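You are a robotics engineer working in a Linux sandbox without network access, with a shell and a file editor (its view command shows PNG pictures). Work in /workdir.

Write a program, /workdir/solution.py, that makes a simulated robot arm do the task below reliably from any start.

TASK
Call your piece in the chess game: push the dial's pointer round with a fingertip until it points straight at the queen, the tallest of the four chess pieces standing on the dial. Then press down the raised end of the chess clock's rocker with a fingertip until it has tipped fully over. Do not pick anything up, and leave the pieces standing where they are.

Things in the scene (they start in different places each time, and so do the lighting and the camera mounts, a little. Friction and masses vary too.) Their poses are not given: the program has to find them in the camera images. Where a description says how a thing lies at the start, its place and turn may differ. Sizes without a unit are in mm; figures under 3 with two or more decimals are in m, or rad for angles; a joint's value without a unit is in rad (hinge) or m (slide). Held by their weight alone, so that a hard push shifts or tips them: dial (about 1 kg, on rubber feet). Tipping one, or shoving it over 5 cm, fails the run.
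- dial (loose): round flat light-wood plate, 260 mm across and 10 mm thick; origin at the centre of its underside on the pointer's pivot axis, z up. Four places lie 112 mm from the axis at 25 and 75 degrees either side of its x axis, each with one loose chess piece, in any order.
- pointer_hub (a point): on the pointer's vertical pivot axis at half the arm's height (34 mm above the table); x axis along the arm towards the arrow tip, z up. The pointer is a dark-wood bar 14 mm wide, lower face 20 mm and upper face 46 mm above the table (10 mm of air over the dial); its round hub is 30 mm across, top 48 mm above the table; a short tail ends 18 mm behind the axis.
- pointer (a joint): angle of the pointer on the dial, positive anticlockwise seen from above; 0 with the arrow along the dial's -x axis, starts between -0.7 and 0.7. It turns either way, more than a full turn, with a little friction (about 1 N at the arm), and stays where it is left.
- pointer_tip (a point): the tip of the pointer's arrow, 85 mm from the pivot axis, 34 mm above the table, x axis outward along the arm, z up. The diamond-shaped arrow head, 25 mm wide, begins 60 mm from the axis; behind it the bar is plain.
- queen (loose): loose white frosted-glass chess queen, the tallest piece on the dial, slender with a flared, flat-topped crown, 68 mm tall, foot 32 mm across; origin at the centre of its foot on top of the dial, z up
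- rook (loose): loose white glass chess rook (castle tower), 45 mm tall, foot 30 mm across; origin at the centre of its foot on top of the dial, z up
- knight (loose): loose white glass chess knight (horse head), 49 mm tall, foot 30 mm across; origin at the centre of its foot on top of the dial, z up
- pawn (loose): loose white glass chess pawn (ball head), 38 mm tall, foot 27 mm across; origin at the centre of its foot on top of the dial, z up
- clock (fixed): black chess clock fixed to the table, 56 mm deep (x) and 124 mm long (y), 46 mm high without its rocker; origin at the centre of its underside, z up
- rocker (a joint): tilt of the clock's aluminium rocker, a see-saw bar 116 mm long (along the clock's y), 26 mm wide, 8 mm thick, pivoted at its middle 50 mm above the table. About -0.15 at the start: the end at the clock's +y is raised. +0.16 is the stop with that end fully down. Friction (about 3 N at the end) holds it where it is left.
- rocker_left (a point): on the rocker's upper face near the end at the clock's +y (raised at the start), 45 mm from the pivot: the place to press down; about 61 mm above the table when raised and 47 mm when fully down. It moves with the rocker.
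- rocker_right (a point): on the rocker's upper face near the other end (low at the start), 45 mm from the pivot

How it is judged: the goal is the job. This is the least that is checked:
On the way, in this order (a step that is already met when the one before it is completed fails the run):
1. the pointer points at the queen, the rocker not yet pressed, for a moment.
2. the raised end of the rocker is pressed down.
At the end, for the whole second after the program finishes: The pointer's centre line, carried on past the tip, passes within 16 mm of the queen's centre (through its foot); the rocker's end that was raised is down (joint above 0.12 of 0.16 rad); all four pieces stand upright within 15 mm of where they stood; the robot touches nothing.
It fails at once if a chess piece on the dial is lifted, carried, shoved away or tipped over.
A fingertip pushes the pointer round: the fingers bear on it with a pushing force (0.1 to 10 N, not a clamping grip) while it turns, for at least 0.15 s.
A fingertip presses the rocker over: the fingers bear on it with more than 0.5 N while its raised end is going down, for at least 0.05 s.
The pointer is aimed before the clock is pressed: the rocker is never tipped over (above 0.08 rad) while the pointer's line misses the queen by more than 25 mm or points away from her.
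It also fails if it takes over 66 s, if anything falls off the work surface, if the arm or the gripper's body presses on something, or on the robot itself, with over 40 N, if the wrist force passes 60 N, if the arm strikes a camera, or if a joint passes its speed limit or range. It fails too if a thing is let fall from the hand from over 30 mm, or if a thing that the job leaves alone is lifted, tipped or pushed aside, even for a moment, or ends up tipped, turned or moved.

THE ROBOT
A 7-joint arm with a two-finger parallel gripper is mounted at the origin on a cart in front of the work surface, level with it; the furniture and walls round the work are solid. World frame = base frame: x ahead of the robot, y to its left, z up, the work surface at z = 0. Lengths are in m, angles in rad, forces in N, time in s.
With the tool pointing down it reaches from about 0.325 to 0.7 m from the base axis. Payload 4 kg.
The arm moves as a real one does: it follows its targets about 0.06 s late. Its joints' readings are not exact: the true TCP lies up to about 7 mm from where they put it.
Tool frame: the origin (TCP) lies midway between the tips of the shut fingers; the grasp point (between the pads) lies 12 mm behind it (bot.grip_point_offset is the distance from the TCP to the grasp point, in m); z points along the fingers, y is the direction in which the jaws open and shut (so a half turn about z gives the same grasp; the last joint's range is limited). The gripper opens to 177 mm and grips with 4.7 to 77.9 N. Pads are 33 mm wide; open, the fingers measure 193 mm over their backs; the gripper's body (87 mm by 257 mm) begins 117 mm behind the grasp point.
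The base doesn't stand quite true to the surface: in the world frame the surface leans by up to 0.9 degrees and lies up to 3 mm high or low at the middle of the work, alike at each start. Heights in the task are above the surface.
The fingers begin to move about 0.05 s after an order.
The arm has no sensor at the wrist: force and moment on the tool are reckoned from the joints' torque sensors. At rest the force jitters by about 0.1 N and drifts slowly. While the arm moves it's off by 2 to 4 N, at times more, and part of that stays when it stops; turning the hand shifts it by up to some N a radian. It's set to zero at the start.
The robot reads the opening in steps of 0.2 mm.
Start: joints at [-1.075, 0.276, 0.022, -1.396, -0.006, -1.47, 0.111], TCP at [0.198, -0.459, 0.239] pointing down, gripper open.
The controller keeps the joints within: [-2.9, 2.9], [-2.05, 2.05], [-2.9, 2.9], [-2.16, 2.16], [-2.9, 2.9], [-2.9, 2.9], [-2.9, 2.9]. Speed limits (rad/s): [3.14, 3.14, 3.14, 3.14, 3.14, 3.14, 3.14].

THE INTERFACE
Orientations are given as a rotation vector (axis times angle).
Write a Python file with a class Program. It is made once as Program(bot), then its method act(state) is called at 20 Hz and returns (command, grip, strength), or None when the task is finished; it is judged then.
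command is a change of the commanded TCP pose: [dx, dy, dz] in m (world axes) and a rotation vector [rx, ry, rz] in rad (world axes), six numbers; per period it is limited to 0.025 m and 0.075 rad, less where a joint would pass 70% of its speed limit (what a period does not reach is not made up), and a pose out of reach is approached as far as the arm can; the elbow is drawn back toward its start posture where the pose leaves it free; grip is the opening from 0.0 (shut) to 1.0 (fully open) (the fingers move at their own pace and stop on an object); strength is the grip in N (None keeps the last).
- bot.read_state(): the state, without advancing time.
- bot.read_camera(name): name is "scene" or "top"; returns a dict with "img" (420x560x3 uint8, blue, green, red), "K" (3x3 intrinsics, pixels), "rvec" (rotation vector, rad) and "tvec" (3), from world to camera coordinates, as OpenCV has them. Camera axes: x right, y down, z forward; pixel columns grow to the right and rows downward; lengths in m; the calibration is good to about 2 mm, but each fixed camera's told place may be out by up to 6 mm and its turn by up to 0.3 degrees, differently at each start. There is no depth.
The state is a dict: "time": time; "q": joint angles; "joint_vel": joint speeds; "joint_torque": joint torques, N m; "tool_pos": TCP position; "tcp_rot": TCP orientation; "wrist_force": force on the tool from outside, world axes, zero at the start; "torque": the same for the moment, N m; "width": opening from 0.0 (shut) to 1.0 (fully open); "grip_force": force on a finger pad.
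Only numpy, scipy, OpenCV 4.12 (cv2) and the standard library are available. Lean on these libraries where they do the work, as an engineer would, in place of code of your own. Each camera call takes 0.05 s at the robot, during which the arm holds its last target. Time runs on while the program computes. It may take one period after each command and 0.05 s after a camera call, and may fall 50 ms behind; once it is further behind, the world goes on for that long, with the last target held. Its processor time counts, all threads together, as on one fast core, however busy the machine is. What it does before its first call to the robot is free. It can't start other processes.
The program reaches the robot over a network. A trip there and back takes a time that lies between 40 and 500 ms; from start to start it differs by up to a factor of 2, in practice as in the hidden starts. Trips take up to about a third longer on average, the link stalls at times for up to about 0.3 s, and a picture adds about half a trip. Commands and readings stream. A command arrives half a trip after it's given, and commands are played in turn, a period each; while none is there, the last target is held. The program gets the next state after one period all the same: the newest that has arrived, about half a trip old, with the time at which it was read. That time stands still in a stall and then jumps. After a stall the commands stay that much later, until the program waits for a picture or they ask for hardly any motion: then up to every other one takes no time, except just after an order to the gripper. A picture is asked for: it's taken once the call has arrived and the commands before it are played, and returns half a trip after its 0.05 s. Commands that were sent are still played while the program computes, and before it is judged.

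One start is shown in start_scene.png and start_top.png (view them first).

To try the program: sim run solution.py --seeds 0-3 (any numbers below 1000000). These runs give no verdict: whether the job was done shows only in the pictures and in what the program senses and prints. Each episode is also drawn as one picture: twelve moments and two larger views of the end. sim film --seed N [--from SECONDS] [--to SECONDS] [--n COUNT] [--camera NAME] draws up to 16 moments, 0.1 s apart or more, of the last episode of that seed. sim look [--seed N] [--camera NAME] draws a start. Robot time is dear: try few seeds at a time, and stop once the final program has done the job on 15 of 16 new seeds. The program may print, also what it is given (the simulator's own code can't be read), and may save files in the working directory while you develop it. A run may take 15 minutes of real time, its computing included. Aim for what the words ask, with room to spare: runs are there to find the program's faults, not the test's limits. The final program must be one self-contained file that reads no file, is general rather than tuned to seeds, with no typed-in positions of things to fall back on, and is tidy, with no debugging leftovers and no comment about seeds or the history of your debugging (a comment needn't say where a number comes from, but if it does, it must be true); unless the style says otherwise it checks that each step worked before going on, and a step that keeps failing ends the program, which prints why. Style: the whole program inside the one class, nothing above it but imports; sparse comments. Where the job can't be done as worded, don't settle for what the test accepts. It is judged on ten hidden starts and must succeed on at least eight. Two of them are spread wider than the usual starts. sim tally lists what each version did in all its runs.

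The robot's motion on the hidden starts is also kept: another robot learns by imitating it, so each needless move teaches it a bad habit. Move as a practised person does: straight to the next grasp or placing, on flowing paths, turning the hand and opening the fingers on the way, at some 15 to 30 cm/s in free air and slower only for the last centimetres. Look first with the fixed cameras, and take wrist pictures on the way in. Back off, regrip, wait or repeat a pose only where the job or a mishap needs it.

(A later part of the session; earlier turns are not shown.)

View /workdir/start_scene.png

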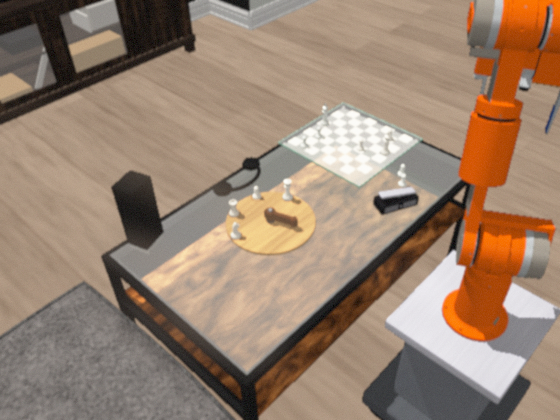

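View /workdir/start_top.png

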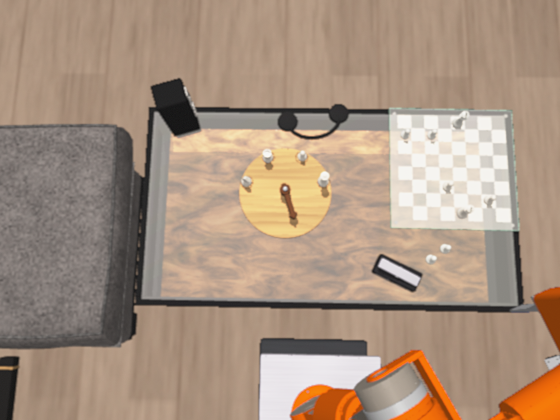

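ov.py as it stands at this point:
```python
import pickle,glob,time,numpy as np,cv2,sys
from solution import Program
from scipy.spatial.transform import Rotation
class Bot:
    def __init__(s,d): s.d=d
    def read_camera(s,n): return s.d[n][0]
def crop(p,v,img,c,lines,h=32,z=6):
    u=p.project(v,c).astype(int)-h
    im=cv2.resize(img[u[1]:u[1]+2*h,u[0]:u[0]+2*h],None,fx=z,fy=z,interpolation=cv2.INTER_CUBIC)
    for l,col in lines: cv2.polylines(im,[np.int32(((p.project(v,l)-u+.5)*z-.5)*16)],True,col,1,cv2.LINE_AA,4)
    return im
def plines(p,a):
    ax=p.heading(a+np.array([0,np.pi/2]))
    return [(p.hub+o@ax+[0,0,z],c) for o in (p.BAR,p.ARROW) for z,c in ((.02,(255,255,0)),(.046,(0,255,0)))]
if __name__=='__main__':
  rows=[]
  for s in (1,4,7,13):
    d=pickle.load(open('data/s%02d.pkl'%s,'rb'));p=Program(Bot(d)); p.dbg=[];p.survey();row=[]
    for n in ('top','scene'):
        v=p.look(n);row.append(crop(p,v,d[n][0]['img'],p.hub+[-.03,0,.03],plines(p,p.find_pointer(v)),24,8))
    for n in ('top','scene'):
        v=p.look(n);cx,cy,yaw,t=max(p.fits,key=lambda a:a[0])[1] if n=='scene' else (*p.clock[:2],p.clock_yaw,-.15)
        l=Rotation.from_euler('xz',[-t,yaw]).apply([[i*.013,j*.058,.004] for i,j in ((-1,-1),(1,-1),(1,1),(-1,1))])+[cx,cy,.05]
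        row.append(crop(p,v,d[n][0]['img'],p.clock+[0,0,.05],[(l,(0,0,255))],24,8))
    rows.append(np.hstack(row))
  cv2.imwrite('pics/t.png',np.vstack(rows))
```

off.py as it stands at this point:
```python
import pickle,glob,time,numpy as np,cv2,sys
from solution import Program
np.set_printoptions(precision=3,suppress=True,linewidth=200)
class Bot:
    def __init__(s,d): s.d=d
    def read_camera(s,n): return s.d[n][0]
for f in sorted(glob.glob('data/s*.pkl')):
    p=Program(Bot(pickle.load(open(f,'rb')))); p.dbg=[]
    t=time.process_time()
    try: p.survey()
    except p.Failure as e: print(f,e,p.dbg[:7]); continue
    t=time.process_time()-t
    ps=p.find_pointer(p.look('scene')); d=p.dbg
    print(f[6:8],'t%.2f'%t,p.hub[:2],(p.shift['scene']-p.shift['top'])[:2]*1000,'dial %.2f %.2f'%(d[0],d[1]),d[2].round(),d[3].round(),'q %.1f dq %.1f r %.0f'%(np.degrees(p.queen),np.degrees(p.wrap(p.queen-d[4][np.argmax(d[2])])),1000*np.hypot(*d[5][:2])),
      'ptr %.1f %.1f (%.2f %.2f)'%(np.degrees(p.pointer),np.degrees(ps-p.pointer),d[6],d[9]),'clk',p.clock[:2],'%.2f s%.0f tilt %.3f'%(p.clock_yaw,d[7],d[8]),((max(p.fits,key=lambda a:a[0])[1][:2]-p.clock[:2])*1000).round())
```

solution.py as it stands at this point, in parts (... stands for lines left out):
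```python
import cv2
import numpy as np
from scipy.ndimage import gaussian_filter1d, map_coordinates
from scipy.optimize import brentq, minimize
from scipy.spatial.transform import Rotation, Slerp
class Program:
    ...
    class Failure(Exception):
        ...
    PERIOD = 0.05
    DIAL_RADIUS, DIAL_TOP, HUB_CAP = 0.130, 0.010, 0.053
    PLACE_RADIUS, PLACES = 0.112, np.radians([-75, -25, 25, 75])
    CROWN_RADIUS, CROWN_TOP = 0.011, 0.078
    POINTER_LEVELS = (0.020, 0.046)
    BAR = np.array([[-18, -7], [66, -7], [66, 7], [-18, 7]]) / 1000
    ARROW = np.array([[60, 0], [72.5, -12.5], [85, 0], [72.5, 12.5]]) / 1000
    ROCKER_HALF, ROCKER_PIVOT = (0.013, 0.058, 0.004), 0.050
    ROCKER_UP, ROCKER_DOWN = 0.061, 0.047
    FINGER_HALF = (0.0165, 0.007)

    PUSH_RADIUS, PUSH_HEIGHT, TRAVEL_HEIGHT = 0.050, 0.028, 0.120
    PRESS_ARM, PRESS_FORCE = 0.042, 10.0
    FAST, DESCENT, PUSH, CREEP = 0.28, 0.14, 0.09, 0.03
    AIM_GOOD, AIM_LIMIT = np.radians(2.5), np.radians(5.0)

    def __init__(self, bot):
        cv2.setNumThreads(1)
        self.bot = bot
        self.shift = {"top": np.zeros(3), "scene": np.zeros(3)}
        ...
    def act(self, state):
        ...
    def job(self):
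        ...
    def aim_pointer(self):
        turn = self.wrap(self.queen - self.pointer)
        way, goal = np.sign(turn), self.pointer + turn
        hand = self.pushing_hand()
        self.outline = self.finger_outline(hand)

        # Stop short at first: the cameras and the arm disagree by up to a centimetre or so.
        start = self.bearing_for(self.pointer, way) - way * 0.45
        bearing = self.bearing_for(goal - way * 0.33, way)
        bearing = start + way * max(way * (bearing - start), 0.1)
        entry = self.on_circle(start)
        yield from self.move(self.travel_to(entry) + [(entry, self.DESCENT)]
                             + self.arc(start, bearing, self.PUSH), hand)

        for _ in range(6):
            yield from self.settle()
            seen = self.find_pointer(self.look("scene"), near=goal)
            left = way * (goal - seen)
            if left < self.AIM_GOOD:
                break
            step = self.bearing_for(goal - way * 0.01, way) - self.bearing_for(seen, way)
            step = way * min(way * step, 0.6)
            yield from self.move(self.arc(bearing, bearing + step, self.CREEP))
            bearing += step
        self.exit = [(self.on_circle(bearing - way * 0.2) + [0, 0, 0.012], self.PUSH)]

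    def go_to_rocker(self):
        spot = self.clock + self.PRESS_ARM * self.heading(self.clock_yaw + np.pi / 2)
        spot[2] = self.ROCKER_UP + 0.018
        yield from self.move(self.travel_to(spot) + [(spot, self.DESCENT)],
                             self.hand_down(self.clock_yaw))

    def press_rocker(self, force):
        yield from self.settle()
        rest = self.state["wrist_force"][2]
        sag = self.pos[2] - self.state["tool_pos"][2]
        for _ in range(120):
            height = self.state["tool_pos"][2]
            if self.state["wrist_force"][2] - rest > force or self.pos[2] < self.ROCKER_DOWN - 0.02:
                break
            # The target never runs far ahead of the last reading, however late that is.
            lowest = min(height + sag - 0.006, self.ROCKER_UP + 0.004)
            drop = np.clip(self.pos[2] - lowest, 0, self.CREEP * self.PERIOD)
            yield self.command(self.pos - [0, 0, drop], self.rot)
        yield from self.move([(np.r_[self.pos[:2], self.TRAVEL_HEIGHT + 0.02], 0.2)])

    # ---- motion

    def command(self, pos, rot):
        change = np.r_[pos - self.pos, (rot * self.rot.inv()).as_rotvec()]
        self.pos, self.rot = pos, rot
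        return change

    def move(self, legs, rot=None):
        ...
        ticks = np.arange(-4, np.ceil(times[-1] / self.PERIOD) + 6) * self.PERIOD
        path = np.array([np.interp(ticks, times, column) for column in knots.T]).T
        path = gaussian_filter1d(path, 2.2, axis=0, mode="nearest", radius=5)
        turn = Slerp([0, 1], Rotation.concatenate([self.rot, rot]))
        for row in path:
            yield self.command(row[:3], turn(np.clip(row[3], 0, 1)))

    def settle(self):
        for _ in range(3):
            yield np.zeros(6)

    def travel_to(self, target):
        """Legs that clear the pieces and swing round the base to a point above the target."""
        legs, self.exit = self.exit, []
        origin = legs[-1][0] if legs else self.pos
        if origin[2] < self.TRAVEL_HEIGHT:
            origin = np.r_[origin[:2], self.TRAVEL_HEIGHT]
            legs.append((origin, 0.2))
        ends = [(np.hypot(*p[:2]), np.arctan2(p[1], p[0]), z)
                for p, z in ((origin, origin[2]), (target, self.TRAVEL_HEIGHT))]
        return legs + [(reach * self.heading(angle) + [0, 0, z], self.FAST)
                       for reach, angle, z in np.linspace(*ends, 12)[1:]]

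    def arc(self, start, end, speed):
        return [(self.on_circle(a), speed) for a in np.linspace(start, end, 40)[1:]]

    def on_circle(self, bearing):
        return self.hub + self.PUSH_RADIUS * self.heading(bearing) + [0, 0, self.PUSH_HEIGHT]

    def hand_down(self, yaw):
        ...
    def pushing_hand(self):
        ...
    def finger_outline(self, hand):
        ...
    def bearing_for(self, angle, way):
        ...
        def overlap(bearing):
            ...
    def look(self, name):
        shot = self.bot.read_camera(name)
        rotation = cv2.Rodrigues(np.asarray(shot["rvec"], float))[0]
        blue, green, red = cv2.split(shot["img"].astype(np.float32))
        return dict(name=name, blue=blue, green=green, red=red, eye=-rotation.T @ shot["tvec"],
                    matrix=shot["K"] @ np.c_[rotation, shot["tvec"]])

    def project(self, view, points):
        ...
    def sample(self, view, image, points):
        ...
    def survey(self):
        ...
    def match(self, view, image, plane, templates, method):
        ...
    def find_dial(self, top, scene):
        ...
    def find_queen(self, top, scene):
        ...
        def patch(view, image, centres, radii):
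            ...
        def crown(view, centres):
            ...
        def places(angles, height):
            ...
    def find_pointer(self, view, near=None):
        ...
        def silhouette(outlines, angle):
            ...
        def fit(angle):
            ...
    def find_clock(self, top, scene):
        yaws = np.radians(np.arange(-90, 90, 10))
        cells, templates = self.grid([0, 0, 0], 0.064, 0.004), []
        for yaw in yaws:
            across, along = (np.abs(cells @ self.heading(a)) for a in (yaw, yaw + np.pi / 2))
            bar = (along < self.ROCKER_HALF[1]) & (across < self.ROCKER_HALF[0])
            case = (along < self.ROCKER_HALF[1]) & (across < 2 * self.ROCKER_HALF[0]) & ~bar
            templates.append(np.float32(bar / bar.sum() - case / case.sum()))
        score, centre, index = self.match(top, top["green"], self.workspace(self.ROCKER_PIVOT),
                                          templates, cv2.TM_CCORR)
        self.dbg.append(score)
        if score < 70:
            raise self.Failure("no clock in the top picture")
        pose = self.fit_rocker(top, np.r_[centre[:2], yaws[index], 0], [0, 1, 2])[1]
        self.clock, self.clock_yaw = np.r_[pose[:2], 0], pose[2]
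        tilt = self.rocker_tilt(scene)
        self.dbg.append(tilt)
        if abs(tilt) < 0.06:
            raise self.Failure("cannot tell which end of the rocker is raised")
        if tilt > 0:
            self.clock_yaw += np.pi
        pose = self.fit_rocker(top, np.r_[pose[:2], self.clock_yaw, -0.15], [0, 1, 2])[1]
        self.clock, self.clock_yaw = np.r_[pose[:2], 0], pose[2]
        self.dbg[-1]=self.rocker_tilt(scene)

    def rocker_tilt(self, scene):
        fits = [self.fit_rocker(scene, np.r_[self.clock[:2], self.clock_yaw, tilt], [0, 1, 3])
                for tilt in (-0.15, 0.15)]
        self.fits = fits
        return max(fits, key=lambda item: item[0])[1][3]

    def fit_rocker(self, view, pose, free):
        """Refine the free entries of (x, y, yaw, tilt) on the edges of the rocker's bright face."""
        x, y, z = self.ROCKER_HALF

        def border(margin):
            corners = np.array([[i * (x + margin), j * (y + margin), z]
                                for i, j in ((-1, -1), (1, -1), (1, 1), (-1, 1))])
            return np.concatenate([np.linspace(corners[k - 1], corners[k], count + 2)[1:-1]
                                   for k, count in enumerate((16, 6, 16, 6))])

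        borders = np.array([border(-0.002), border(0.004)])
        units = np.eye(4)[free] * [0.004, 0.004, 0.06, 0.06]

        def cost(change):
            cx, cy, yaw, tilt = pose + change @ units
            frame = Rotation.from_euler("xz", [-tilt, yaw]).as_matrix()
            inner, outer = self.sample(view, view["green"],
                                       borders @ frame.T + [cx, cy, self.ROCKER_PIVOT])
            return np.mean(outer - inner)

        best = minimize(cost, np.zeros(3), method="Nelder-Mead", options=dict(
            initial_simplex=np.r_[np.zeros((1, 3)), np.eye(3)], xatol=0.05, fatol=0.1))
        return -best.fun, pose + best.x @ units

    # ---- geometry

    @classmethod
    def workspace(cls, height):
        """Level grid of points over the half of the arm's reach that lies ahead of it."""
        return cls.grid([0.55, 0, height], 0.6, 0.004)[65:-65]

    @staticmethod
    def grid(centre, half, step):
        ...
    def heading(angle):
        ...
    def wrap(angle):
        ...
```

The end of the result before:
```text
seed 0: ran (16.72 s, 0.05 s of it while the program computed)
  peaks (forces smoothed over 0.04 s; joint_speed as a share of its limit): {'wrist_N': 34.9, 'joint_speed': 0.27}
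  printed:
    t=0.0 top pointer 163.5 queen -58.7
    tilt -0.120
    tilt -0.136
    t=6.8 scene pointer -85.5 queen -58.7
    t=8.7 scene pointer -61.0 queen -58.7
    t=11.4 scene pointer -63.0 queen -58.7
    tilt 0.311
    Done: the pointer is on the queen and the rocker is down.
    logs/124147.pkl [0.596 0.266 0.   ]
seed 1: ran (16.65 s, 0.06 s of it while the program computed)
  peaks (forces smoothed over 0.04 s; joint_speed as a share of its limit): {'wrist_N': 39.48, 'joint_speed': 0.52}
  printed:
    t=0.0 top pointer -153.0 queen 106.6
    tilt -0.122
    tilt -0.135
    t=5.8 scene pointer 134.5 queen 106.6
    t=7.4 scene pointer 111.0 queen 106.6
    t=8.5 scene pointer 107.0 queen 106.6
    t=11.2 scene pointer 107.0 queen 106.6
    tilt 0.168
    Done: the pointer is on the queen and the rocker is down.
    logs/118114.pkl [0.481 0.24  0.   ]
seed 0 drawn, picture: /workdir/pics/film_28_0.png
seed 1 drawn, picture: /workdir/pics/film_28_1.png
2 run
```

```bash
cd /workdir; cat > ovl.py <<'E'
from ov import *
import sys
class RB:
    def __init__(s,L): s.L=L; s.next=None
    def read_camera(s,n): return s.next or [x[1] for x in s.L['shots'] if x[0]==n][0]
def load(f):
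    L=pickle.load(open(f,'rb')); b=RB(L); p=Program(b); p.dbg=[]; p.survey(); return L,b,p
if __name__=='__main__':
  rows=[]
  for f in sys.argv[1:]:
    L,b,p=load(f); row=[]; o=[]
    for n,sh in [x[:2] for x in L['shots'][2:-1]][-3:]+[('scene',L['fin']['scene']),('top',L['fin']['top'])]:
        b.next=sh; v=p.look(n)
        try: a=p.find_pointer(v)
        except p.Failure: a=0
        o.append(round(float(np.degrees(p.wrap(a-p.queen))),1))
        row.append(crop(p,v,sh['img'],p.hub+[0,0,.03],plines(p,a)+[(np.array([p.hub+[0,0,.046],p.hub+.13*p.heading(a)+[0,0,.046]]),(0,0,255))]*0,46,3))
    while len(row)<5: row.insert(0,row[0]*0)
    b.next=L['fin']['scene']; v=p.look('scene'); tl=p.rocker_tilt(v);cx,cy,yaw,t=max(p.fits,key=lambda a:a[0])[1]
    l=Rotation.from_euler('xz',[-t,yaw]).apply([[i*.013,j*.058,.004] for i,j in ((-1,-1),(1,-1),(1,1),(-1,1))])+[cx,cy,.05]
    row.append(crop(p,v,b.next['img'],p.clock+[0,0,.05],[(l,(0,0,255))],23,6))
    rows.append(np.hstack(row)); print(f,o,round(tl,3))
  cv2.imwrite('pics/t.png',np.vstack(rows))
E
python3 ovl.py logs/124147.pkl logs/118114.pkl
cat > pl.py <<'E'
import pickle,sys,numpy as np
np.set_printoptions(precision=1,suppress=True,linewidth=200)
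L=pickle.load(open(sys.argv[1],'rb'))
for s,c in L['log'][::int(sys.argv[4])]:
    if float(sys.argv[2])<=s['time']<=float(sys.argv[3]): print('%.2f'%s['time'],c*1000,s['tool_pos']*1000,s['wrist_force'])
E
python3 pl.py logs/124147.pkl 3.5 10 3;python3 pl.py logs/124147.pkl 10.8 15 1; python3 pl.py logs/118114.pkl 0 0.1 1; python3 pl.py logs/118114.pkl 10.8 15 2
```

View /workdir/pics/t.png

View /workdir/pics/film_28_0.png

```text
logs/124147.pkl [-26.8, -2.3, -4.3, -4.3, -4.3] 0.319
logs/118114.pkl [4.4, 0.4, 0.4, 0.4, 0.4] 0.17
3.58 [616.6 123.9 140.7] [614.7  50.  154. ] [-1.5  0.4 -0.8]
3.73 [613.1 165.4 136.2] [616.2  89.3 149.7] [-2.8 -0.  -1.7]
3.88 [607.2 206.7 131.7] [615.1 133.2 144.9] [-0.3 -0.7 -0.8]
4.03 [598.4 247.4 127.2] [611.  174.7 140.4] [-3.2  0.  -0.7]
4.18 [588.2 285.  121.7] [604.4 216.3 135.9] [-3.  -0.1 -1.6]
4.33 [581.7 308.1 110.3] [595.  255.8 131.7] [-5.3  0.5 -1.1]
4.47 [580.3 313.4  91.5] [583.3 295.8 125.6] [-2.9  0.8 -0.5]
4.63 [580.2 313.6  70.5] [577.3 316.4 111. ] [-4.2  1.4 -0.3]
4.78 [580.  313.5  49.9] [577.7 316.   90.4] [-4.4  0.4 -0.3]
4.92 [577.  312.   34.2] [578.4 314.8  70.4] [-2.4  2.4 -1.3]
5.08 [568.6 306.9  28.5] [578.3 313.6  50.2] [-3.2 -1.3  0.2]
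5.23 [559.1 298.2  28. ] [574.1 309.4  35.3] [-1.7  0.8 -0.4]
5.38 [551.9 287.1  28. ] [566.8 305.1  30.1] [-0.8  3.1  0. ]
5.53 [547.9 274.5  28. ] [555.  298.4  30.9] [-1.3  2.2  0.4]
5.68 [547.5 261.3  28. ] [547.4 284.8  31.1] [-2.8  0.6 -1.5]
5.83 [550.6 248.4  28. ] [545.1 270.5  31.3] [-2.1  3.7 -1.5]
5.97 [557.  236.9  28. ] [546.2 257.2  31.4] [-3.2  2.7  0.7]
6.12 [566.2 227.5  28. ] [550.3 244.1  31.3] [-3.   1.9 -1.8]
6.28 [576.3 221.   28. ] [557.2 232.1  32.5] [-4.1  2.8 -1.8]
6.43 [582.4 218.3  28. ] [567.8 223.6  32.5] [-3.9  1.9 -0.6]
6.58 [583.7 217.9  28. ] [577.6 218.   31.9] [-4.2  2.7 -0.6]
6.73 [583.7 217.8  28. ] [582.3 215.9  31.6] [-3.3  2.3 -1.7]
7.14 [583.8 217.8  28. ] [583.  215.5  31.6] [-5.2  2.3 -1.7]
7.30 [584.9 217.6  28. ] [583.  215.4  31.6] [-4.5  1.8 -2. ]
7.46 [588.2 217.   28. ] [583.3 215.4  31.6] [-4.2  0.7 -2.3]
7.61 [592.6 216.5  28. ] [584.9 215.4  31.6] [-3.3  1.6 -1.6]
7.76 [597.  216.3  28. ] [588.5 215.6  31.6] [-2.8  1.5 -1.3]
7.90 [601.5 216.6  28. ] [592.5 215.9  31.5] [-3.2  1.1 -0.4]
8.05 [605.9 217.3  28. ] [596.7 216.6  31.5] [-2.9  1.8 -0.7]
8.20 [609.4 218.   28. ] [600.9 217.6  31.5] [-4.4  0.  -0.3]
8.36 [610.9 218.4  28. ] [605.7 218.   31.6] [-4.3 -0.7 -0.2]
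8.51 [611.1 218.5  28. ] [609.  217.7  31.7] [-2.9  1.8 -0.8]
8.66 [611.1 218.5  28. ] [610.4 216.6  31.7] [-4.7  0.4 -0.8]
9.08 [610.6 218.4  28.6] [610.8 215.6  31.7] [-4.5 -0.  -0.6]
9.23 [607.4 217.7  33.8] [610.8 215.5  31.7] [-4.1 -0.3 -0.3]
9.38 [603.  216.8  49.4] [609.4 216.3  31.6] [-1.6  1.1 -2.4]
9.53 [601.4 216.4  75.5] [605.9 216.3  40.1] [-1.8 -0.1 -1.6]
9.68 [600.9 212.1 102.2] [599.3 215.1  56.2] [-2.9 -0.6 -4. ]
9.83 [598.5 191.  117. ] [598.1 215.4  83.7] [-1.6  1.6 -1.1]
9.97 [592.9 153.6 119.9] [596.6 213.8 107. ] [-5.2  2.4 -0.9]
10.83 [514.8 -47.2 109.6] [541.7   1.3 124.4] [-4.   0.8 -1.1]
10.88 [513.1 -49.9 104.4] [536.6  -8.6 124.2] [-5.5 -0.  -2.4]
10.93 [512.2 -51.3  98.7] [530.5 -19.9 123.7] [-6.1 -1.8 -2.4]
10.98 [511.8 -51.9  93. ] [523.2 -31.4 122.2] [-5.  -2.  -1.6]
11.02 [511.7 -52.   88.1] [519.6 -36.9 120.6] [-5.2 -2.1 -0.5]
11.08 [511.7 -52.   84.2] [514.8 -45.  116. ] [-5.6 -2.1 -2.5]
11.13 [511.7 -52.   81.6] [512.8 -48.6 111.9] [-6.4 -1.3 -0.1]
11.18 [511.7 -52.   80.1] [512.3 -50.4 107.3] [-4.7 -1.6 -1.8]
11.22 [511.7 -52.   79.4] [512.  -50.9 103.3] [-6.4 -1.1 -2.6]
11.28 [511.7 -52.   79.1] [511.3 -52.1  95.6] [-5.  -0.6 -2.4]
11.32 [511.7 -52.   79. ] [511.  -52.8  91.5] [-6.1 -2.4 -3.7]
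11.38 [511.7 -52.   79. ] [510.8 -53.2  87.3] [-5.5  0.3 -0.4]
11.72 [511.7 -52.   79. ] [510.9 -53.7  83. ] [-4.  -0.2 -1. ]
11.78 [511.7 -52.   79. ] [510.9 -53.7  82.9] [-3.9 -0.4 -1.1]
11.82 [511.7 -52.   77.5] [510.9 -53.6  82.9] [-3.9 -0.3 -1.1]
11.88 [511.7 -52.   76. ] [510.9 -53.7  82.8] [-3.5 -0.6 -1.2]
11.93 [511.7 -52.   74.5] [510.8 -53.7  82.8] [-3.1 -0.2 -1.1]
11.98 [511.7 -52.   73. ] [510.7 -53.7  82.7] [-3.3 -0.8 -1.5]
12.03 [511.7 -52.   71.5] [510.8 -53.6  82.5] [-3.8 -1.8 -1.6]
12.07 [511.7 -52.   70. ] [511.1 -53.6  81.4] [-3.6 -0.5 -1.1]
12.13 [511.7 -52.   68.5] [510.9 -53.4  79.5] [-4.6 -0.7 -1. ]
12.18 [511.7 -52.   67. ] [510.8 -53.4  78.1] [-5.3 -0.8 -3. ]
12.22 [511.7 -52.   65.5] [510.8 -53.4  76.6] [-4.8 -0.2 -1.2]
12.28 [511.7 -52.   65. ] [510.7 -53.3  75.1] [-7.5  1.1 -0.8]
12.32 [511.7 -52.   64.2] [510.8 -53.3  74. ] [-5.4  1.  -0.6]
12.38 [511.7 -52.   62.7] [510.8 -53.3  72.3] [-6.  -0.5  1.4]
12.43 [511.7 -52.   61.2] [510.7 -53.3  70.5] [-4.4 -0.4 -1.9]
12.47 [511.7 -52.   59.7] [510.7 -53.3  69.6] [-4.  -0.6 -1.4]
12.53 [511.7 -52.   58.6] [510.5 -53.2  68.5] [-3.2 -0.6 -1. ]
12.58 [511.7 -52.   57.7] [510.7 -53.3  67.6] [-2.6  0.1 -0.5]
12.63 [511.7 -52.   56.5] [510.8 -53.3  66.3] [-5.2 -0.6 -0.9]
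12.68 [511.7 -52.   55. ] [510.7 -53.3  64.8] [-5.  -1.5 -1.3]
12.73 [511.7 -52.   53.5] [510.6 -53.2  63.3] [-5.  -0.4 -0.8]
12.78 [511.7 -52.   52.4] [510.6 -53.2  62.3] [-3.3  1.2 -1.3]
12.83 [511.7 -52.   51.4] [510.7 -53.3  61.2] [-3.1 -0.8 -0.2]
12.88 [511.7 -52.   50.2] [510.8 -53.3  60.1] [-4.5 -0.8 -0.2]
12.92 [511.7 -52.   49.2] [510.8 -53.3  59.1] [-5.1 -2.5 -0.6]
12.97 [511.7 -52.   47.7] [510.8 -53.2  57.5] [-3.6 -1.9  2.5]
13.03 [511.7 -52.   46.6] [510.8 -53.   56.5] [-5.  -1.4  2.7]
13.07 [511.7 -52.   45.6] [510.8 -52.8  55.5] [-3.9  0.1  3.4]
13.13 [511.7 -52.   44.2] [510.8 -52.6  54.1] [-5.6 -0.7  2.5]
13.18 [511.7 -52.   43.3] [510.8 -52.5  53.2] [-6.   0.2  2.8]
13.23 [511.7 -52.   41.8] [510.8 -52.4  51.6] [-5.6 -1.   3. ]
13.28 [511.7 -52.   40.8] [510.8 -52.3  50.7] [-6.5 -2.8  2.2]
13.33 [511.7 -52.   39.5] [510.8 -52.2  49.4] [-9.  -1.2  3.8]
13.38 [511.7 -52.   38.4] [510.8 -52.2  48.3] [-7.1  0.   3.3]
13.42 [511.7 -52.   37.5] [510.8 -52.2  47.4] [-8.3  1.2  3.7]
13.48 [511.7 -52.   37.6] [510.9 -52.3  46.2] [-10.6   2.3  13.4]
13.53 [511.7 -52.   38.1] [511.  -52.2  46. ] [-11.2   4.2  20. ]
13.57 [511.7 -52.   39.3] [511.  -52.3  45.8] [-12.2   3.6  25.3]
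13.62 [511.7 -52.   41.7] [511.  -52.3  45.7] [-13.1   3.7  29.4]
13.68 [511.7 -52.   45.8] [511.1 -52.3  45.6] [-14.4   3.4  33.8]
13.73 [511.7 -52.   51.7] [511.1 -52.3  45.6] [-13.7   3.3  32.8]
13.78 [511.7 -52.   59.3] [511.1 -52.3  45.6] [-13.3   3.2  32. ]
13.82 [511.7 -52.   68.1] [511.1 -52.3  45.6] [-12.9   3.1  31.3]
13.88 [511.7 -52.   77.6] [510.9 -52.2  46. ] [-8.7  3.3 17.3]
13.93 [511.7 -52.   87.5] [510.8 -52.3  46.8] [-6.6 -2.  -2.9]
13.98 [511.7 -52.   97.4] [509.5 -52.5  49.9] [-4.8  0.3 -3. ]
14.03 [511.7 -52.  107. ] [508.  -53.1  55.3] [-5.4 -0.5 -3.6]
14.07 [511.7 -52.  115.9] [507.3 -54.1  63.5] [-4.8 -1.1 -3.1]
14.13 [511.7 -52.  123.8] [507.6 -54.2  74.5] [-5.8 -0.5 -2.9]
14.18 [511.7 -52.  130.2] [508.1 -54.   84.4] [-4.6 -2.2 -1.2]
14.22 [511.7 -52.  134.7] [508.4 -54.1  92.7] [-6.2  0.8 -0.3]
14.28 [511.7 -52.  137.5] [508.6 -54.3 104.1] [-4.6 -1.7 -1.3]
14.33 [511.7 -52.  139.1] [508.8 -54.6 113.3] [-5.1 -2.  -2.1]
14.38 [511.7 -52.  139.7] [508.9 -54.9 121.5] [-5.3 -2.5  0.1]
14.43 [511.7 -52.  140. ] [509.1 -55.1 128.2] [-4.6 -2.1 -2. ]
14.47 [511.7 -52.  140. ] [509.1 -55.  131.8] [-4.4 -1.2 -0.7]
14.53 [511.7 -52.  140. ] [509.3 -54.6 136.6] [-5.3 -0.8 -0.6]
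0.00 [ 199.  -457.9  234.9] [ 198.9 -458.   234.9] [0. 0. 0.]
10.90 [468.1  10.5  81.3] [468.6   9.7 113. ] [1.6 4.1 0.3]
11.00 [468.1  10.5  79.3] [468.    7.5 101.6] [ 2.4  3.5 -1.2]
11.10 [468.1  10.5  79. ] [468.   11.4  90.8] [ 0.9  4.4 -3. ]
11.50 [468.1  10.5  79. ] [467.4   8.6  83. ] [3.  4.4 0.4]
11.59 [468.1  10.5  77.5] [467.3   8.8  82.9] [3.  4.6 0.1]
11.70 [468.1  10.5  74.5] [467.2   8.9  82.7] [ 2.4  4.1 -0.7]
11.79 [468.1  10.5  71.5] [467.    8.8  82.6] [ 1.9  4.1 -0.9]
11.90 [468.1  10.5  68.5] [466.9   9.1  80. ] [ 2.3  3.8 -0.6]
12.00 [468.1  10.5  65.5] [466.9   9.2  76.9] [ 2.   3.7 -0.6]
12.10 [468.1  10.5  64. ] [467.    9.2  73.8] [1.7 3.6 0.2]
12.20 [468.1  10.5  61. ] [466.9   9.2  70.9] [ 1.5  4.9 -0.6]
12.30 [468.1  10.5  58.8] [466.8   9.3  68.7] [1.1 4.5 2.1]
12.40 [468.1  10.5  56.8] [467.1   9.3  66.6] [1.3 3.9 0.6]
12.50 [468.1  10.5  53.9] [466.9   9.3  63.7] [0.9 5.4 1.8]
12.58 [468.1  10.5  52.2] [466.9   9.3  62.1] [1.2 6.2 1.4]
12.69 [468.1  10.5  49.9] [467.1   9.4  59.8] [0.2 6.2 3.5]
12.79 [468.1  10.5  47.3] [467.    9.8  57.2] [-0.8  4.8  1.8]
12.90 [468.1  10.5  45.4] [467.   10.1  55.3] [2.1 5.8 1.6]
13.00 [468.1  10.5  42.8] [466.9  10.4  52.7] [1.1 2.4 3.1]
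13.09 [468.1  10.5  40.6] [466.8  10.5  50.5] [0.7 6.4 3. ]
13.20 [468.1  10.5  38.4] [466.8  10.5  48.2] [-1.9  6.4  4.2]
13.30 [468.1  10.5  35.6] [466.8  10.4  45.5] [0.3 8.2 3.5]
13.38 [468.1  10.5  36.3] [466.9  10.4  44.5] [-1.9  8.2 15.4]
13.49 [468.1  10.5  39.9] [467.1  10.4  43.8] [-6.4 10.8 32.1]
13.60 [468.1  10.5  49.9] [467.2  10.4  43.5] [-8.2 10.8 38.9]
13.70 [468.1  10.5  66.3] [467.1  10.3  43.5] [-7.1 10.6 36.1]
13.80 [468.1  10.5  85.6] [466.7  10.3  45.1] [ 3.1  6.9 -1.5]
13.90 [468.1  10.5 105.2] [465.6   8.2  53.2] [ 0.3  5.9 -3.6]
14.00 [468.1  10.5 122.4] [464.9   7.5  70.1] [ 1.5  4.7 -1.5]
14.10 [468.1  10.5 133.9] [465.3   7.7  89.8] [ 0.9  3.6 -1.9]
14.19 [468.1  10.5 138.8] [465.6   7.6 107.6] [ 3.5  5.1 -0.4]
14.30 [468.1  10.5 139.9] [465.9   7.5 125.4] [ 1.1  3.4 -2.2]
14.40 [468.1  10.5 140. ] [466.1   7.4 135.7] [ 0.1  4.8 -0.1]
```

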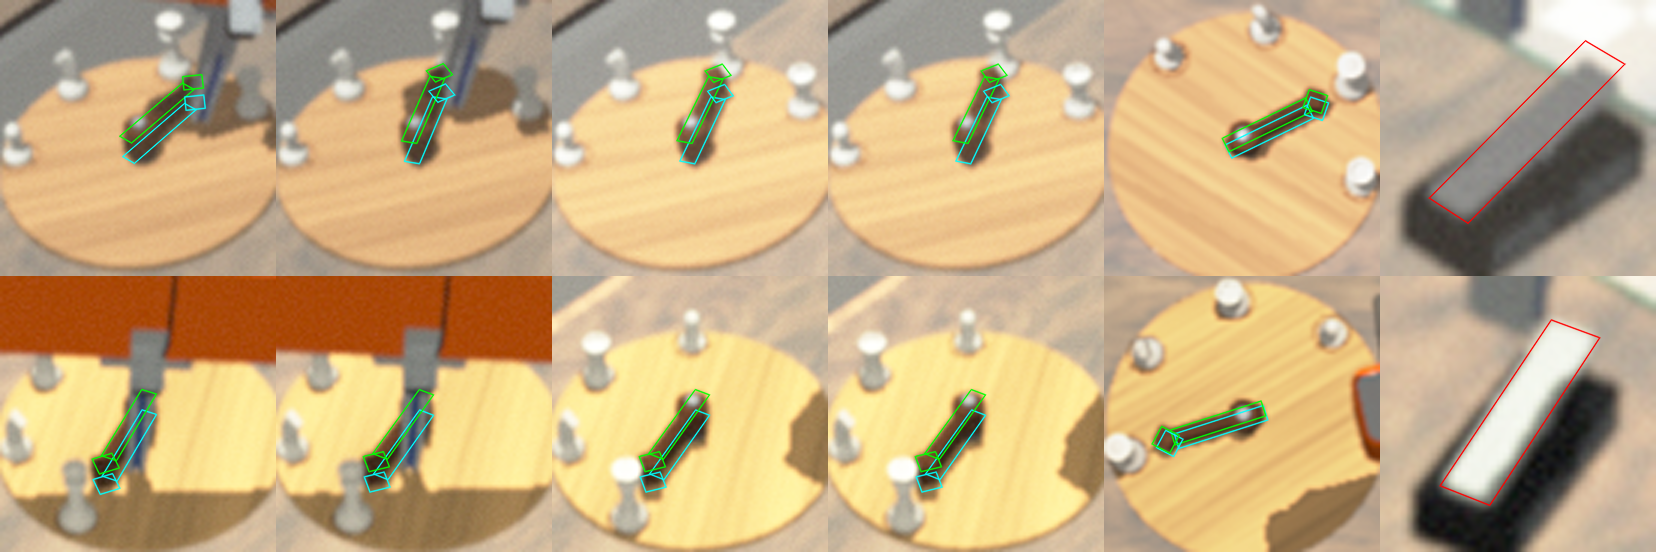

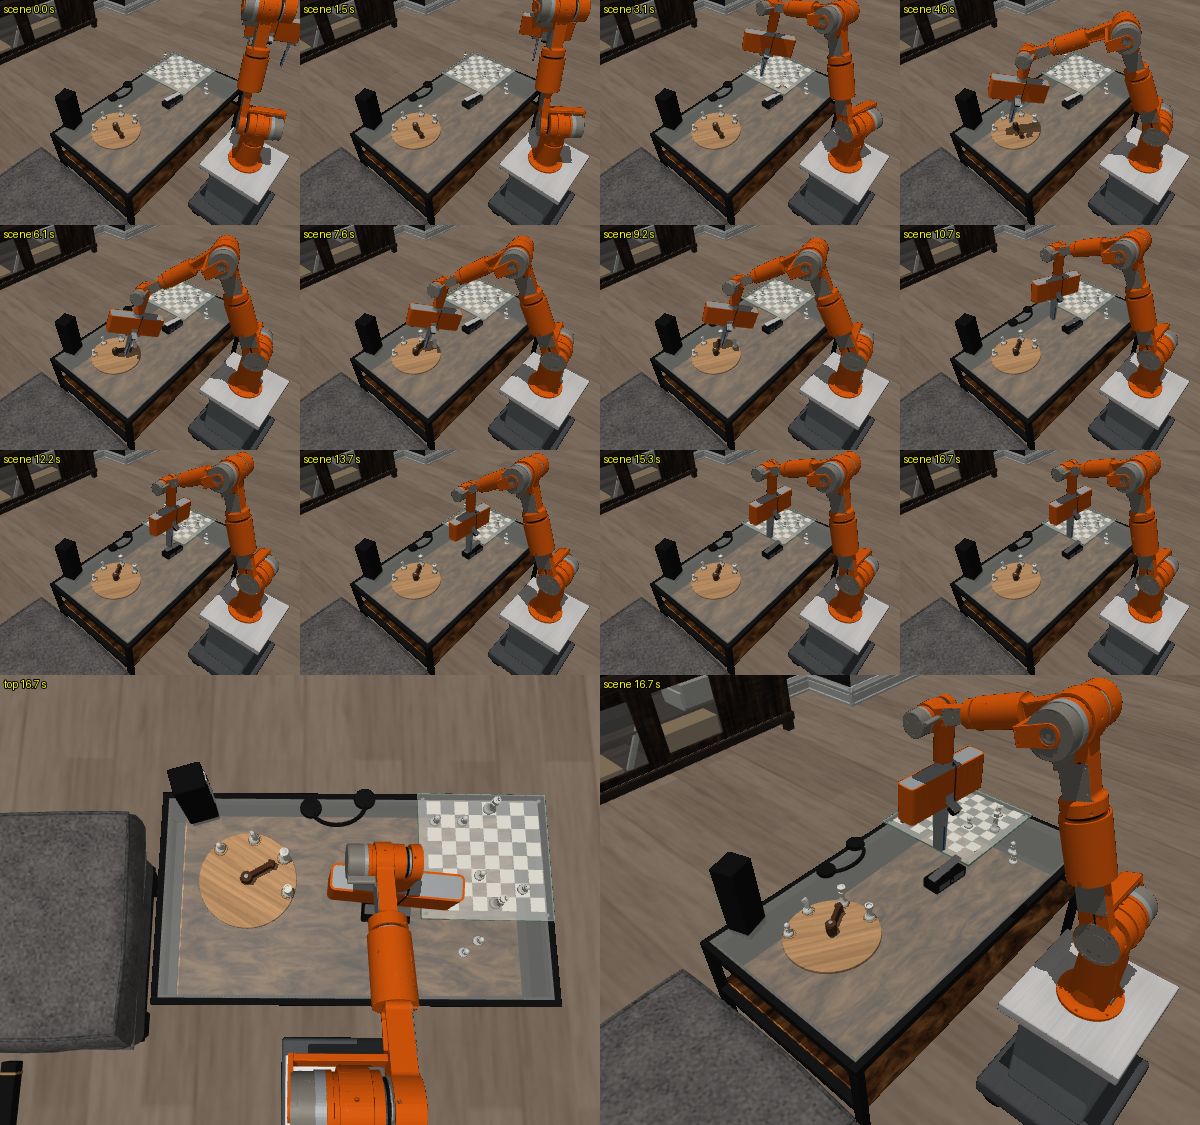

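```bash
cd /workdir; python3 - <<'E'
s=open('solution.py').read()
def rep(a,b):
    global s
    assert s.count(a)==1,a
    s=s.replace(a,b)
def between(a,b,new):
    global s
    i=s.index(a); j=s.index(b,i); s=s[:i]+new+s[j:]
rep("0.050, 0.028, 0.120","0.050, 0.025, 0.120")
rep("0.042, 10.0","0.042, 8.0")
rep("0.28, 0.14, 0.09, 0.03","0.28, 0.15, 0.10, 0.04")
rep("            yield from self.settle()\n            seen","            seen")
between("    def press_rocker","    # ---- motion",'''    def press_rocker(self, force):
        rest = self.state["wrist_force"][2]
        offset = self.pos[2] - self.state["tool_pos"][2]
        for _ in range(120):
            height = self.state["tool_pos"][2]
            if self.state["wrist_force"][2] - rest > force or height < self.ROCKER_DOWN - 0.015:
                break
            # Near the stop the target leads the last reading only a little, which bounds the force.
            lowest = min(height - 0.0025, self.ROCKER_DOWN + 0.005) + offset
            drop = np.clip((self.pos[2] - lowest) / 2, 0, self.CREEP * self.PERIOD)
            yield self.command(self.pos - [0, 0, drop], self.rot)
        yield from self.move([(np.r_[self.pos[:2], self.TRAVEL_HEIGHT + 0.02], 0.2)])

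''')
between("    def settle","    def arc",'''    def travel_to(self, target):
        """Legs that clear the pieces and the robot's own base, to a point above the target."""
        legs, self.exit = self.exit, []
        origin = legs[-1][0] if legs else self.pos
        if origin[2] < self.TRAVEL_HEIGHT:
            origin = np.r_[origin[:2], self.TRAVEL_HEIGHT]
            legs.append((origin, 0.2))
        line = np.linspace(origin, np.r_[target[:2], self.TRAVEL_HEIGHT], 12)[1:]
        reach = np.linalg.norm(line[:, :2], axis=1, keepdims=True)
        line[:, :2] *= np.maximum(1, min(0.38, reach[-1, 0]) / reach)
        return legs + [(point, self.FAST) for point in line]

''')
rep("        shot = self.bot.read_camera(name)\n","        shot = self.bot.read_camera(name)\n        self.state = self.bot.read_state()\n")
between("        pose = self.fit_rocker(top, np.r_[centre","    def fit_rocker",'''        pose = self.fit_rocker(top, np.r_[centre[:2], yaws[index], 0], [0, 1, 2])
        tilt = self.fit_rocker(scene, pose, [0, 1, 3])[3]
        self.dbg.append(tilt)
        if abs(tilt) < 0.04:
            raise self.Failure("cannot tell which end of the rocker is raised")
        pose[2:] = pose[2] + np.pi * (tilt > 0), self.START_TILT
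        pose = self.fit_rocker(top, pose, [0, 1, 2])
        self.rocker_in_scene = self.fit_rocker(scene, pose, [0, 1, 2])
        self.clock = np.r_[(2 * pose[:2] + self.rocker_in_scene[:2]) / 3, 0]
        self.clock_yaw = pose[2]

    def rocker_tilt(self, scene):
        cost = self.rocker_cost(scene)
        return min(np.arange(-0.25, 0.25, 0.005),
                   key=lambda tilt: cost(np.r_[self.rocker_in_scene[:3], tilt]))

''')
between("    def fit_rocker","    # ---- geometry",'''    def fit_rocker(self, view, pose, free):
        """Refine three chosen entries of the rocker's (x, y, yaw, tilt)."""
        cost, units = self.rocker_cost(view), np.eye(4)[free] * [0.004, 0.004, 0.06, 0.06]
        options = dict(initial_simplex=np.r_[np.zeros((1, 3)), np.eye(3)], xatol=0.02)
        best = minimize(lambda change: cost(pose + change @ units), np.zeros(3),
                        method="Nelder-Mead", options=options)
        return pose + best.x @ units

    def rocker_cost(self, view):
        """Function of the rocker's pose that is least where its face is brighter than around."""
        x, y, z = self.ROCKER_HALF

        def border(margin):
            corners = np.array([[i * (x + margin), j * (y + margin), z]
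                                for i, j in ((-1, -1), (1, -1), (1, 1), (-1, 1))])
            return np.concatenate([np.linspace(corners[k - 1], corners[k], count + 2)[1:-1]
                                   for k, count in enumerate((16, 6, 16, 6))])

        def cost(pose):
            frame = Rotation.from_euler("xz", [-pose[3], pose[2]]).as_matrix()
            points = borders @ frame.T + [pose[0], pose[1], self.ROCKER_PIVOT]
            inner, outer = self.sample(view, view["green"], points)
            return -np.mean(np.maximum(inner - outer, 0))

        borders = np.array([border(-0.002), border(0.004)])
        return cost

''')
rep("ROCKER_UP, ROCKER_DOWN = 0.061, 0.047","ROCKER_UP, ROCKER_DOWN, START_TILT = 0.061, 0.047, -0.15")
open('solution.py','w').write(s)
s=open('off.py').read()
rep("((max(p.fits,key=lambda a:a[0])[1][:2]-p.clock[:2])*1000).round()","(p.rocker_in_scene[:3]-np.r_[p.clock[:2],p.clock_yaw]),p.rocker_tilt(p.look('scene')).round(3)")
open('off.py','w').write(s)
s=open('ovl.py').read()
rep("max(p.fits,key=lambda a:a[0])[1]","*p.rocker_in_scene[:3],tl")
open('ovl.py','w').write(s)
E
python3 off.py | sed 's/dial.*clk//'; python3 ovl.py logs/*.pkl; cat solution.py wrap.txt > dev.py; sim run dev.py --seeds 2-7
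```

```text
seed 2: stopped at 0.26 s: the program stopped with an error, or used up its computing time (0.26 s)
  peaks (forces smoothed over 0.04 s; joint_speed as a share of its limit): {'wrist_N': 0.7, 'joint_speed': 0.0}
  printed:
    Traceback (most recent call last):
      File "/workdir/dev.py", line 419, in act
        r = super().act(st)
      File "/workdir/dev.py", line 40, in act
        command = next(self.steps, None)
      File "/workdir/dev.py", line 51, in job
        self.survey()
        ~~~~~~~~~~~^^
      File "/workdir/dev.py", line 210, in survey
        top, scene = self.look("top"), self.look("scene")
                     ~~~~~~~~~^^^^^^^
      File "/workdir/dev.py", line 192, in look
        self.state = self.bot.read_state()
                     ^^^^^^^^^^^^^^^^^^^
    AttributeError: 'B' object has no attribute 'read_state'
seed 3: stopped at 0.27 s: the program stopped with an error, or used up its computing time (0.27 s)
  peaks (forces smoothed over 0.04 s; joint_speed as a share of its limit): {'wrist_N': 0.7, 'joint_speed': 0.0}
  printed:
    Traceback (most recent call last):
      File "/workdir/dev.py", line 419, in act
        r = super().act(st)
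      File "/workdir/dev.py", line 40, in act
        command = next(self.steps, None)
      File "/workdir/dev.py", line 51, in job
        self.survey()
        ~~~~~~~~~~~^^
      File "/workdir/dev.py", line 210, in survey
        top, scene = self.look("top"), self.look("scene")
                     ~~~~~~~~~^^^^^^^
      File "/workdir/dev.py", line 192, in look
        self.state = self.bot.read_state()
                     ^^^^^^^^^^^^^^^^^^^
    AttributeError: 'B' object has no attribute 'read_state'
seed 4: stopped at 0.41 s: the program stopped with an error, or used up its computing time (0.41 s)
  peaks (forces smoothed over 0.04 s; joint_speed as a share of its limit): {'wrist_N': 0.7, 'joint_speed': 0.0}
  printed:
    Traceback (most recent call last):
      File "/workdir/dev.py", line 419, in act
        r = super().act(st)
      File "/workdir/dev.py", line 40, in act
        command = next(self.steps, None)
      File "/workdir/dev.py", line 51, in job
        self.survey()
        ~~~~~~~~~~~^^
      File "/workdir/dev.py", line 210, in survey
        top, scene = self.look("top"), self.look("scene")
                     ~~~~~~~~~^^^^^^^
      File "/workdir/dev.py", line 192, in look
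        self.state = self.bot.read_state()
                     ^^^^^^^^^^^^^^^^^^^
    AttributeError: 'B' object has no attribute 'read_state'
seed 5: stopped at 0.24 s: the program stopped with an error, or used up its computing time (0.24 s)
  peaks (forces smoothed over 0.04 s; joint_speed as a share of its limit): {'wrist_N': 0.7, 'joint_speed': 0.0}
  printed:
    Traceback (most recent call last):
      File "/workdir/dev.py", line 419, in act
        r = super().act(st)
      File "/workdir/dev.py", line 40, in act
        command = next(self.steps, None)
      File "/workdir/dev.py", line 51, in job
        self.survey()
        ~~~~~~~~~~~^^
      File "/workdir/dev.py", line 210, in survey
        top, scene = self.look("top"), self.look("scene")
                     ~~~~~~~~~^^^^^^^
      File "/workdir/dev.py", line 192, in look
        self.state = self.bot.read_state()
                     ^^^^^^^^^^^^^^^^^^^
    AttributeError: 'B' object has no attribute 'read_state'
seed 6: stopped at 0.33 s: the program stopped with an error, or used up its computing time (0.33 s)
  peaks (forces smoothed over 0.04 s; joint_speed as a share of its limit): {'wrist_N': 0.7, 'joint_speed': 0.0}
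  printed:
    Traceback (most recent call last):
      File "/workdir/dev.py", line 419, in act
        r = super().act(st)
      File "/workdir/dev.py", line 40, in act
        command = next(self.steps, None)
      File "/workdir/dev.py", line 51, in job
        self.survey()
        ~~~~~~~~~~~^^
      File "/workdir/dev.py", line 210, in survey
        top, scene = self.look("top"), self.look("scene")
                     ~~~~~~~~~^^^^^^^
      File "/workdir/dev.py", line 192, in look
        self.state = self.bot.read_state()
                     ^^^^^^^^^^^^^^^^^^^
    AttributeError: 'B' object has no attribute 'read_state'
seed 7: stopped at 0.28 s: the program stopped with an error, or used up its computing time (0.28 s)
  peaks (forces smoothed over 0.04 s; joint_speed as a share of its limit): {'wrist_N': 0.7, 'joint_speed': 0.0}
  printed:
    Traceback (most recent call last):
      File "/workdir/dev.py", line 419, in act
        r = super().act(st)
      File "/workdir/dev.py", line 40, in act
        command = next(self.steps, None)
      File "/workdir/dev.py", line 51, in job
        self.survey()
        ~~~~~~~~~~~^^
      File "/workdir/dev.py", line 210, in survey
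        top, scene = self.look("top"), self.look("scene")
                     ~~~~~~~~~^^^^^^^
      File "/workdir/dev.py", line 192, in look
        self.state = self.bot.read_state()
                     ^^^^^^^^^^^^^^^^^^^
    AttributeError: 'B' object has no attribute 'read_state'
6 run
Traceback (most recent call last):
  File "/workdir/off.py", line 10, in <module>
    try: p.survey()
         ~~~~~~~~^^
  File "/workdir/solution.py", line 210, in survey
    top, scene = self.look("top"), self.look("scene")
                 ~~~~~~~~~^^^^^^^
  File "/workdir/solution.py", line 192, in look
    self.state = self.bot.read_state()
                 ^^^^^^^^^^^^^^^^^^^
AttributeError: 'Bot' object has no attribute 'read_state'
Traceback (most recent call last):
  File "/workdir/ovl.py", line 11, in <module>
    L,b,p=load(f); row=[]; o=[]
          ~~~~^^^
  File "/workdir/ovl.py", line 7, in load
    L=pickle.load(open(f,'rb')); b=RB(L); p=Program(b); p.dbg=[]; p.survey(); return L,b,p
                                                                  ~~~~~~~~^^
  File "/workdir/solution.py", line 210, in survey
    top, scene = self.look("top"), self.look("scene")
                 ~~~~~~~~~^^^^^^^
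  File "/workdir/solution.py", line 192, in look
    self.state = self.bot.read_state()
                 ^^^^^^^^^^^^^^^^^^^
AttributeError: 'RB' object has no attribute 'read_state'
```

```bash
cd /workdir; sed -i 's/^    def read_camera(s,n)/    def read_state(s): return None\n&/' off.py ov.py ovl.py; sed -i 's/^        class B:/&\n            def read_state(s): return bot.read_state()/' wrap.txt
python3 off.py | sed 's/dial.*clk//' && python3 ovl.py logs/*.pkl && cat solution.py wrap.txt > dev.py && sim run dev.py --seeds 2-7
```

```text
00 t0.06 [0.596 0.266] [-16.802   4.541]  [ 0.509 -0.093] -0.08 s130 tilt -0.122 [0.    0.002 0.025] -0.15
01 t0.05 [0.481 0.24 ] [2.28  1.816]  [ 0.477 -0.03 ] 0.23 s136 tilt -0.122 [-0.     0.001  0.023] -0.165
02 t0.06 [0.545 0.186] [-14.214  14.5  ]  [ 0.554 -0.05 ] 0.01 s136 tilt -0.106 [-0.     0.003  0.021] -0.14
03 t0.06 [0.476 0.205] [2.203 7.596]  [ 0.532 -0.011] 0.22 s119 tilt -0.094 [-0.001  0.001  0.038] -0.155
04 t0.05 [0.543 0.239] [2.498 4.145]  [ 0.445 -0.041] 0.43 s139 tilt -0.092 [ 0.001 -0.001  0.012] -0.14
05 t0.05 [0.566 0.287] [3.328 6.322]  [ 0.399 -0.147] -0.19 s134 tilt -0.094 [ 0.003 -0.004  0.038] -0.12
06 t0.05 [0.566 0.133] [5.305 5.183]  [ 0.57  -0.092] -0.07 s112 tilt -0.112 [-0.     0.    -0.002] -0.125
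07 t0.06 [0.597 0.165] [-13.138   6.331]  [ 0.442 -0.028] 0.28 s130 tilt -0.105 [0.    0.002 0.008] -0.13
08 t0.05 [0.576 0.174] [7.832 1.157]  [ 0.443 -0.066] 0.34 s144 tilt -0.102 [-0.     0.     0.015] -0.14
09 t0.06 [0.586 0.207] [-13.395   7.62 ]  [ 0.507 -0.047] 0.33 s140 tilt -0.109 [-0.     0.001  0.017] -0.15
10 t0.05 [0.533 0.11 ] [-1.922  3.881]  [ 0.439 -0.158] -0.33 s135 tilt -0.116 [-0.001 -0.001  0.019] -0.14
11 t0.05 [0.501 0.079] [0.765 4.205]  [ 0.445 -0.142] -0.57 s115 tilt -0.075 [0.001 0.    0.038] -0.125
12 t0.05 [0.606 0.209] [-0.986 -3.205]  [ 0.544 -0.071] 0.39 s139 tilt -0.098 [ 0.    -0.     0.014] -0.15
13 t0.05 [0.548 0.232] [-8.001 -0.4  ]  [ 0.476 -0.047] -0.56 s121 tilt -0.102 [ 0.    -0.     0.012] -0.13
logs/118114.pkl [4.4, 0.4, 0.4, 0.4, 0.4] 0.13
logs/124147.pkl [-26.8, -2.3, -4.3, -4.3, -4.3] 0.165
seed 2: ran (23.33 s, 0.07 s of it while the program computed)
  peaks (forces smoothed over 0.04 s; joint_speed as a share of its limit): {'wrist_N': 3.13, 'joint_speed': 0.48}
  printed:
    t=0.5 top pointer -173.0 queen -1.6
    t=6.3 scene pointer -32.0 queen -1.6
    t=7.6 scene pointer 7.5 queen -1.6
    t=9.9 scene pointer 9.0 queen -1.6
    t=12.6 scene pointer -107.0 queen -1.6
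    t=15.1 scene pointer 9.0 queen -1.6
    t=17.8 scene pointer 9.0 queen -1.6
    t=18.9 scene pointer -104.0 queen -1.6
    t=21.4 scene pointer 4.5 queen -1.6
    Giving up: the pointer keeps missing the queen
    logs/129188.pkl [0.545 0.186 0.   ]
seed 3: ran (22.7 s, 0.06 s of it while the program computed)
  peaks (forces smoothed over 0.04 s; joint_speed as a share of its limit): {'wrist_N': 5.08, 'joint_speed': 0.53}
  printed:
    t=0.5 top pointer 170.5 queen -18.9
    t=6.4 scene pointer -97.0 queen -18.9
    t=8.0 scene pointer -4.0 queen -18.9
    t=10.5 scene pointer -5.5 queen -18.9
    t=13.2 scene pointer -129.0 queen -18.9
    t=15.7 scene pointer -12.0 queen -18.9
    t=18.3 scene pointer -128.5 queen -18.9
    t=20.8 scene pointer -12.0 queen -18.9
    Giving up: the pointer keeps missing the queen
    logs/119907.pkl [0.476 0.205 0.   ]
seed 4: ran (23.93 s, 0.06 s of it while the program computed)
  peaks (forces smoothed over 0.04 s; joint_speed as a share of its limit): {'wrist_N': 3.12, 'joint_speed': 0.47}
  printed:
    t=0.7 top pointer 166.0 queen -3.6
    t=6.6 scene pointer -156.0 queen -3.6
    t=9.6 scene pointer 10.0 queen -3.6
    t=12.7 scene pointer -163.0 queen -3.6
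    t=15.6 scene pointer 9.0 queen -3.6
    t=18.7 scene pointer -163.5 queen -3.6
    t=21.7 scene pointer 9.0 queen -3.6
    Giving up: the pointer keeps missing the queen
    logs/144109.pkl [0.543 0.239 0.   ]
seed 5: ran (15.52 s, 0.06 s of it while the program computed)
  peaks (forces smoothed over 0.04 s; joint_speed as a share of its limit): {'wrist_N': 23.85, 'joint_speed': 0.25}
  printed:
    t=0.4 top pointer -164.5 queen -90.0
    t=5.7 scene pointer -113.0 queen -90.0
    t=7.0 scene pointer -96.0 queen -90.0
    t=7.9 scene pointer -91.5 queen -90.0
    t=10.9 scene pointer -89.0 queen -90.0
    tilt 0.210
    Done: the pointer is on the queen and the rocker is down.
    logs/130059.pkl [0.566 0.287 0.   ]
seed 6: ran (15.24 s, 0.06 s of it while the program computed)
  peaks (forces smoothed over 0.04 s; joint_speed as a share of its limit): {'wrist_N': 17.73, 'joint_speed': 0.42}
  printed:
    t=0.6 top pointer 148.0 queen 16.8
    t=5.9 scene pointer 33.0 queen 16.8
    t=7.1 scene pointer 11.0 queen 16.8
    t=9.7 scene pointer 12.5 queen 16.8
    tilt 0.155
    Done: the pointer is on the queen and the rocker is down.
    logs/91680.pkl [0.566 0.133 0.   ]
seed 7: ran (15.19 s, 0.06 s of it while the program computed)
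  peaks (forces smoothed over 0.04 s; joint_speed as a share of its limit): {'wrist_N': 25.21, 'joint_speed': 0.43}
  printed:
    t=0.5 top pointer 171.0 queen 58.3
    t=5.6 scene pointer 90.0 queen 58.3
    t=7.1 scene pointer 60.0 queen 58.3
    t=9.7 scene pointer 56.5 queen 58.3
    tilt 0.120
    Done: the pointer is on the queen and the rocker is down.
    logs/97391.pkl [0.597 0.165 0.   ]
seed 2 drawn, picture: /workdir/pics/film_40_2.png
seed 3 drawn, picture: /workdir/pics/film_40_3.png
seed 4 drawn, picture: /workdir/pics/film_40_4.png
seed 5 drawn, picture: /workdir/pics/film_40_5.png
seed 6 drawn, picture: /workdir/pics/film_40_6.png
seed 7 drawn, picture: /workdir/pics/film_40_7.png
6 run
```

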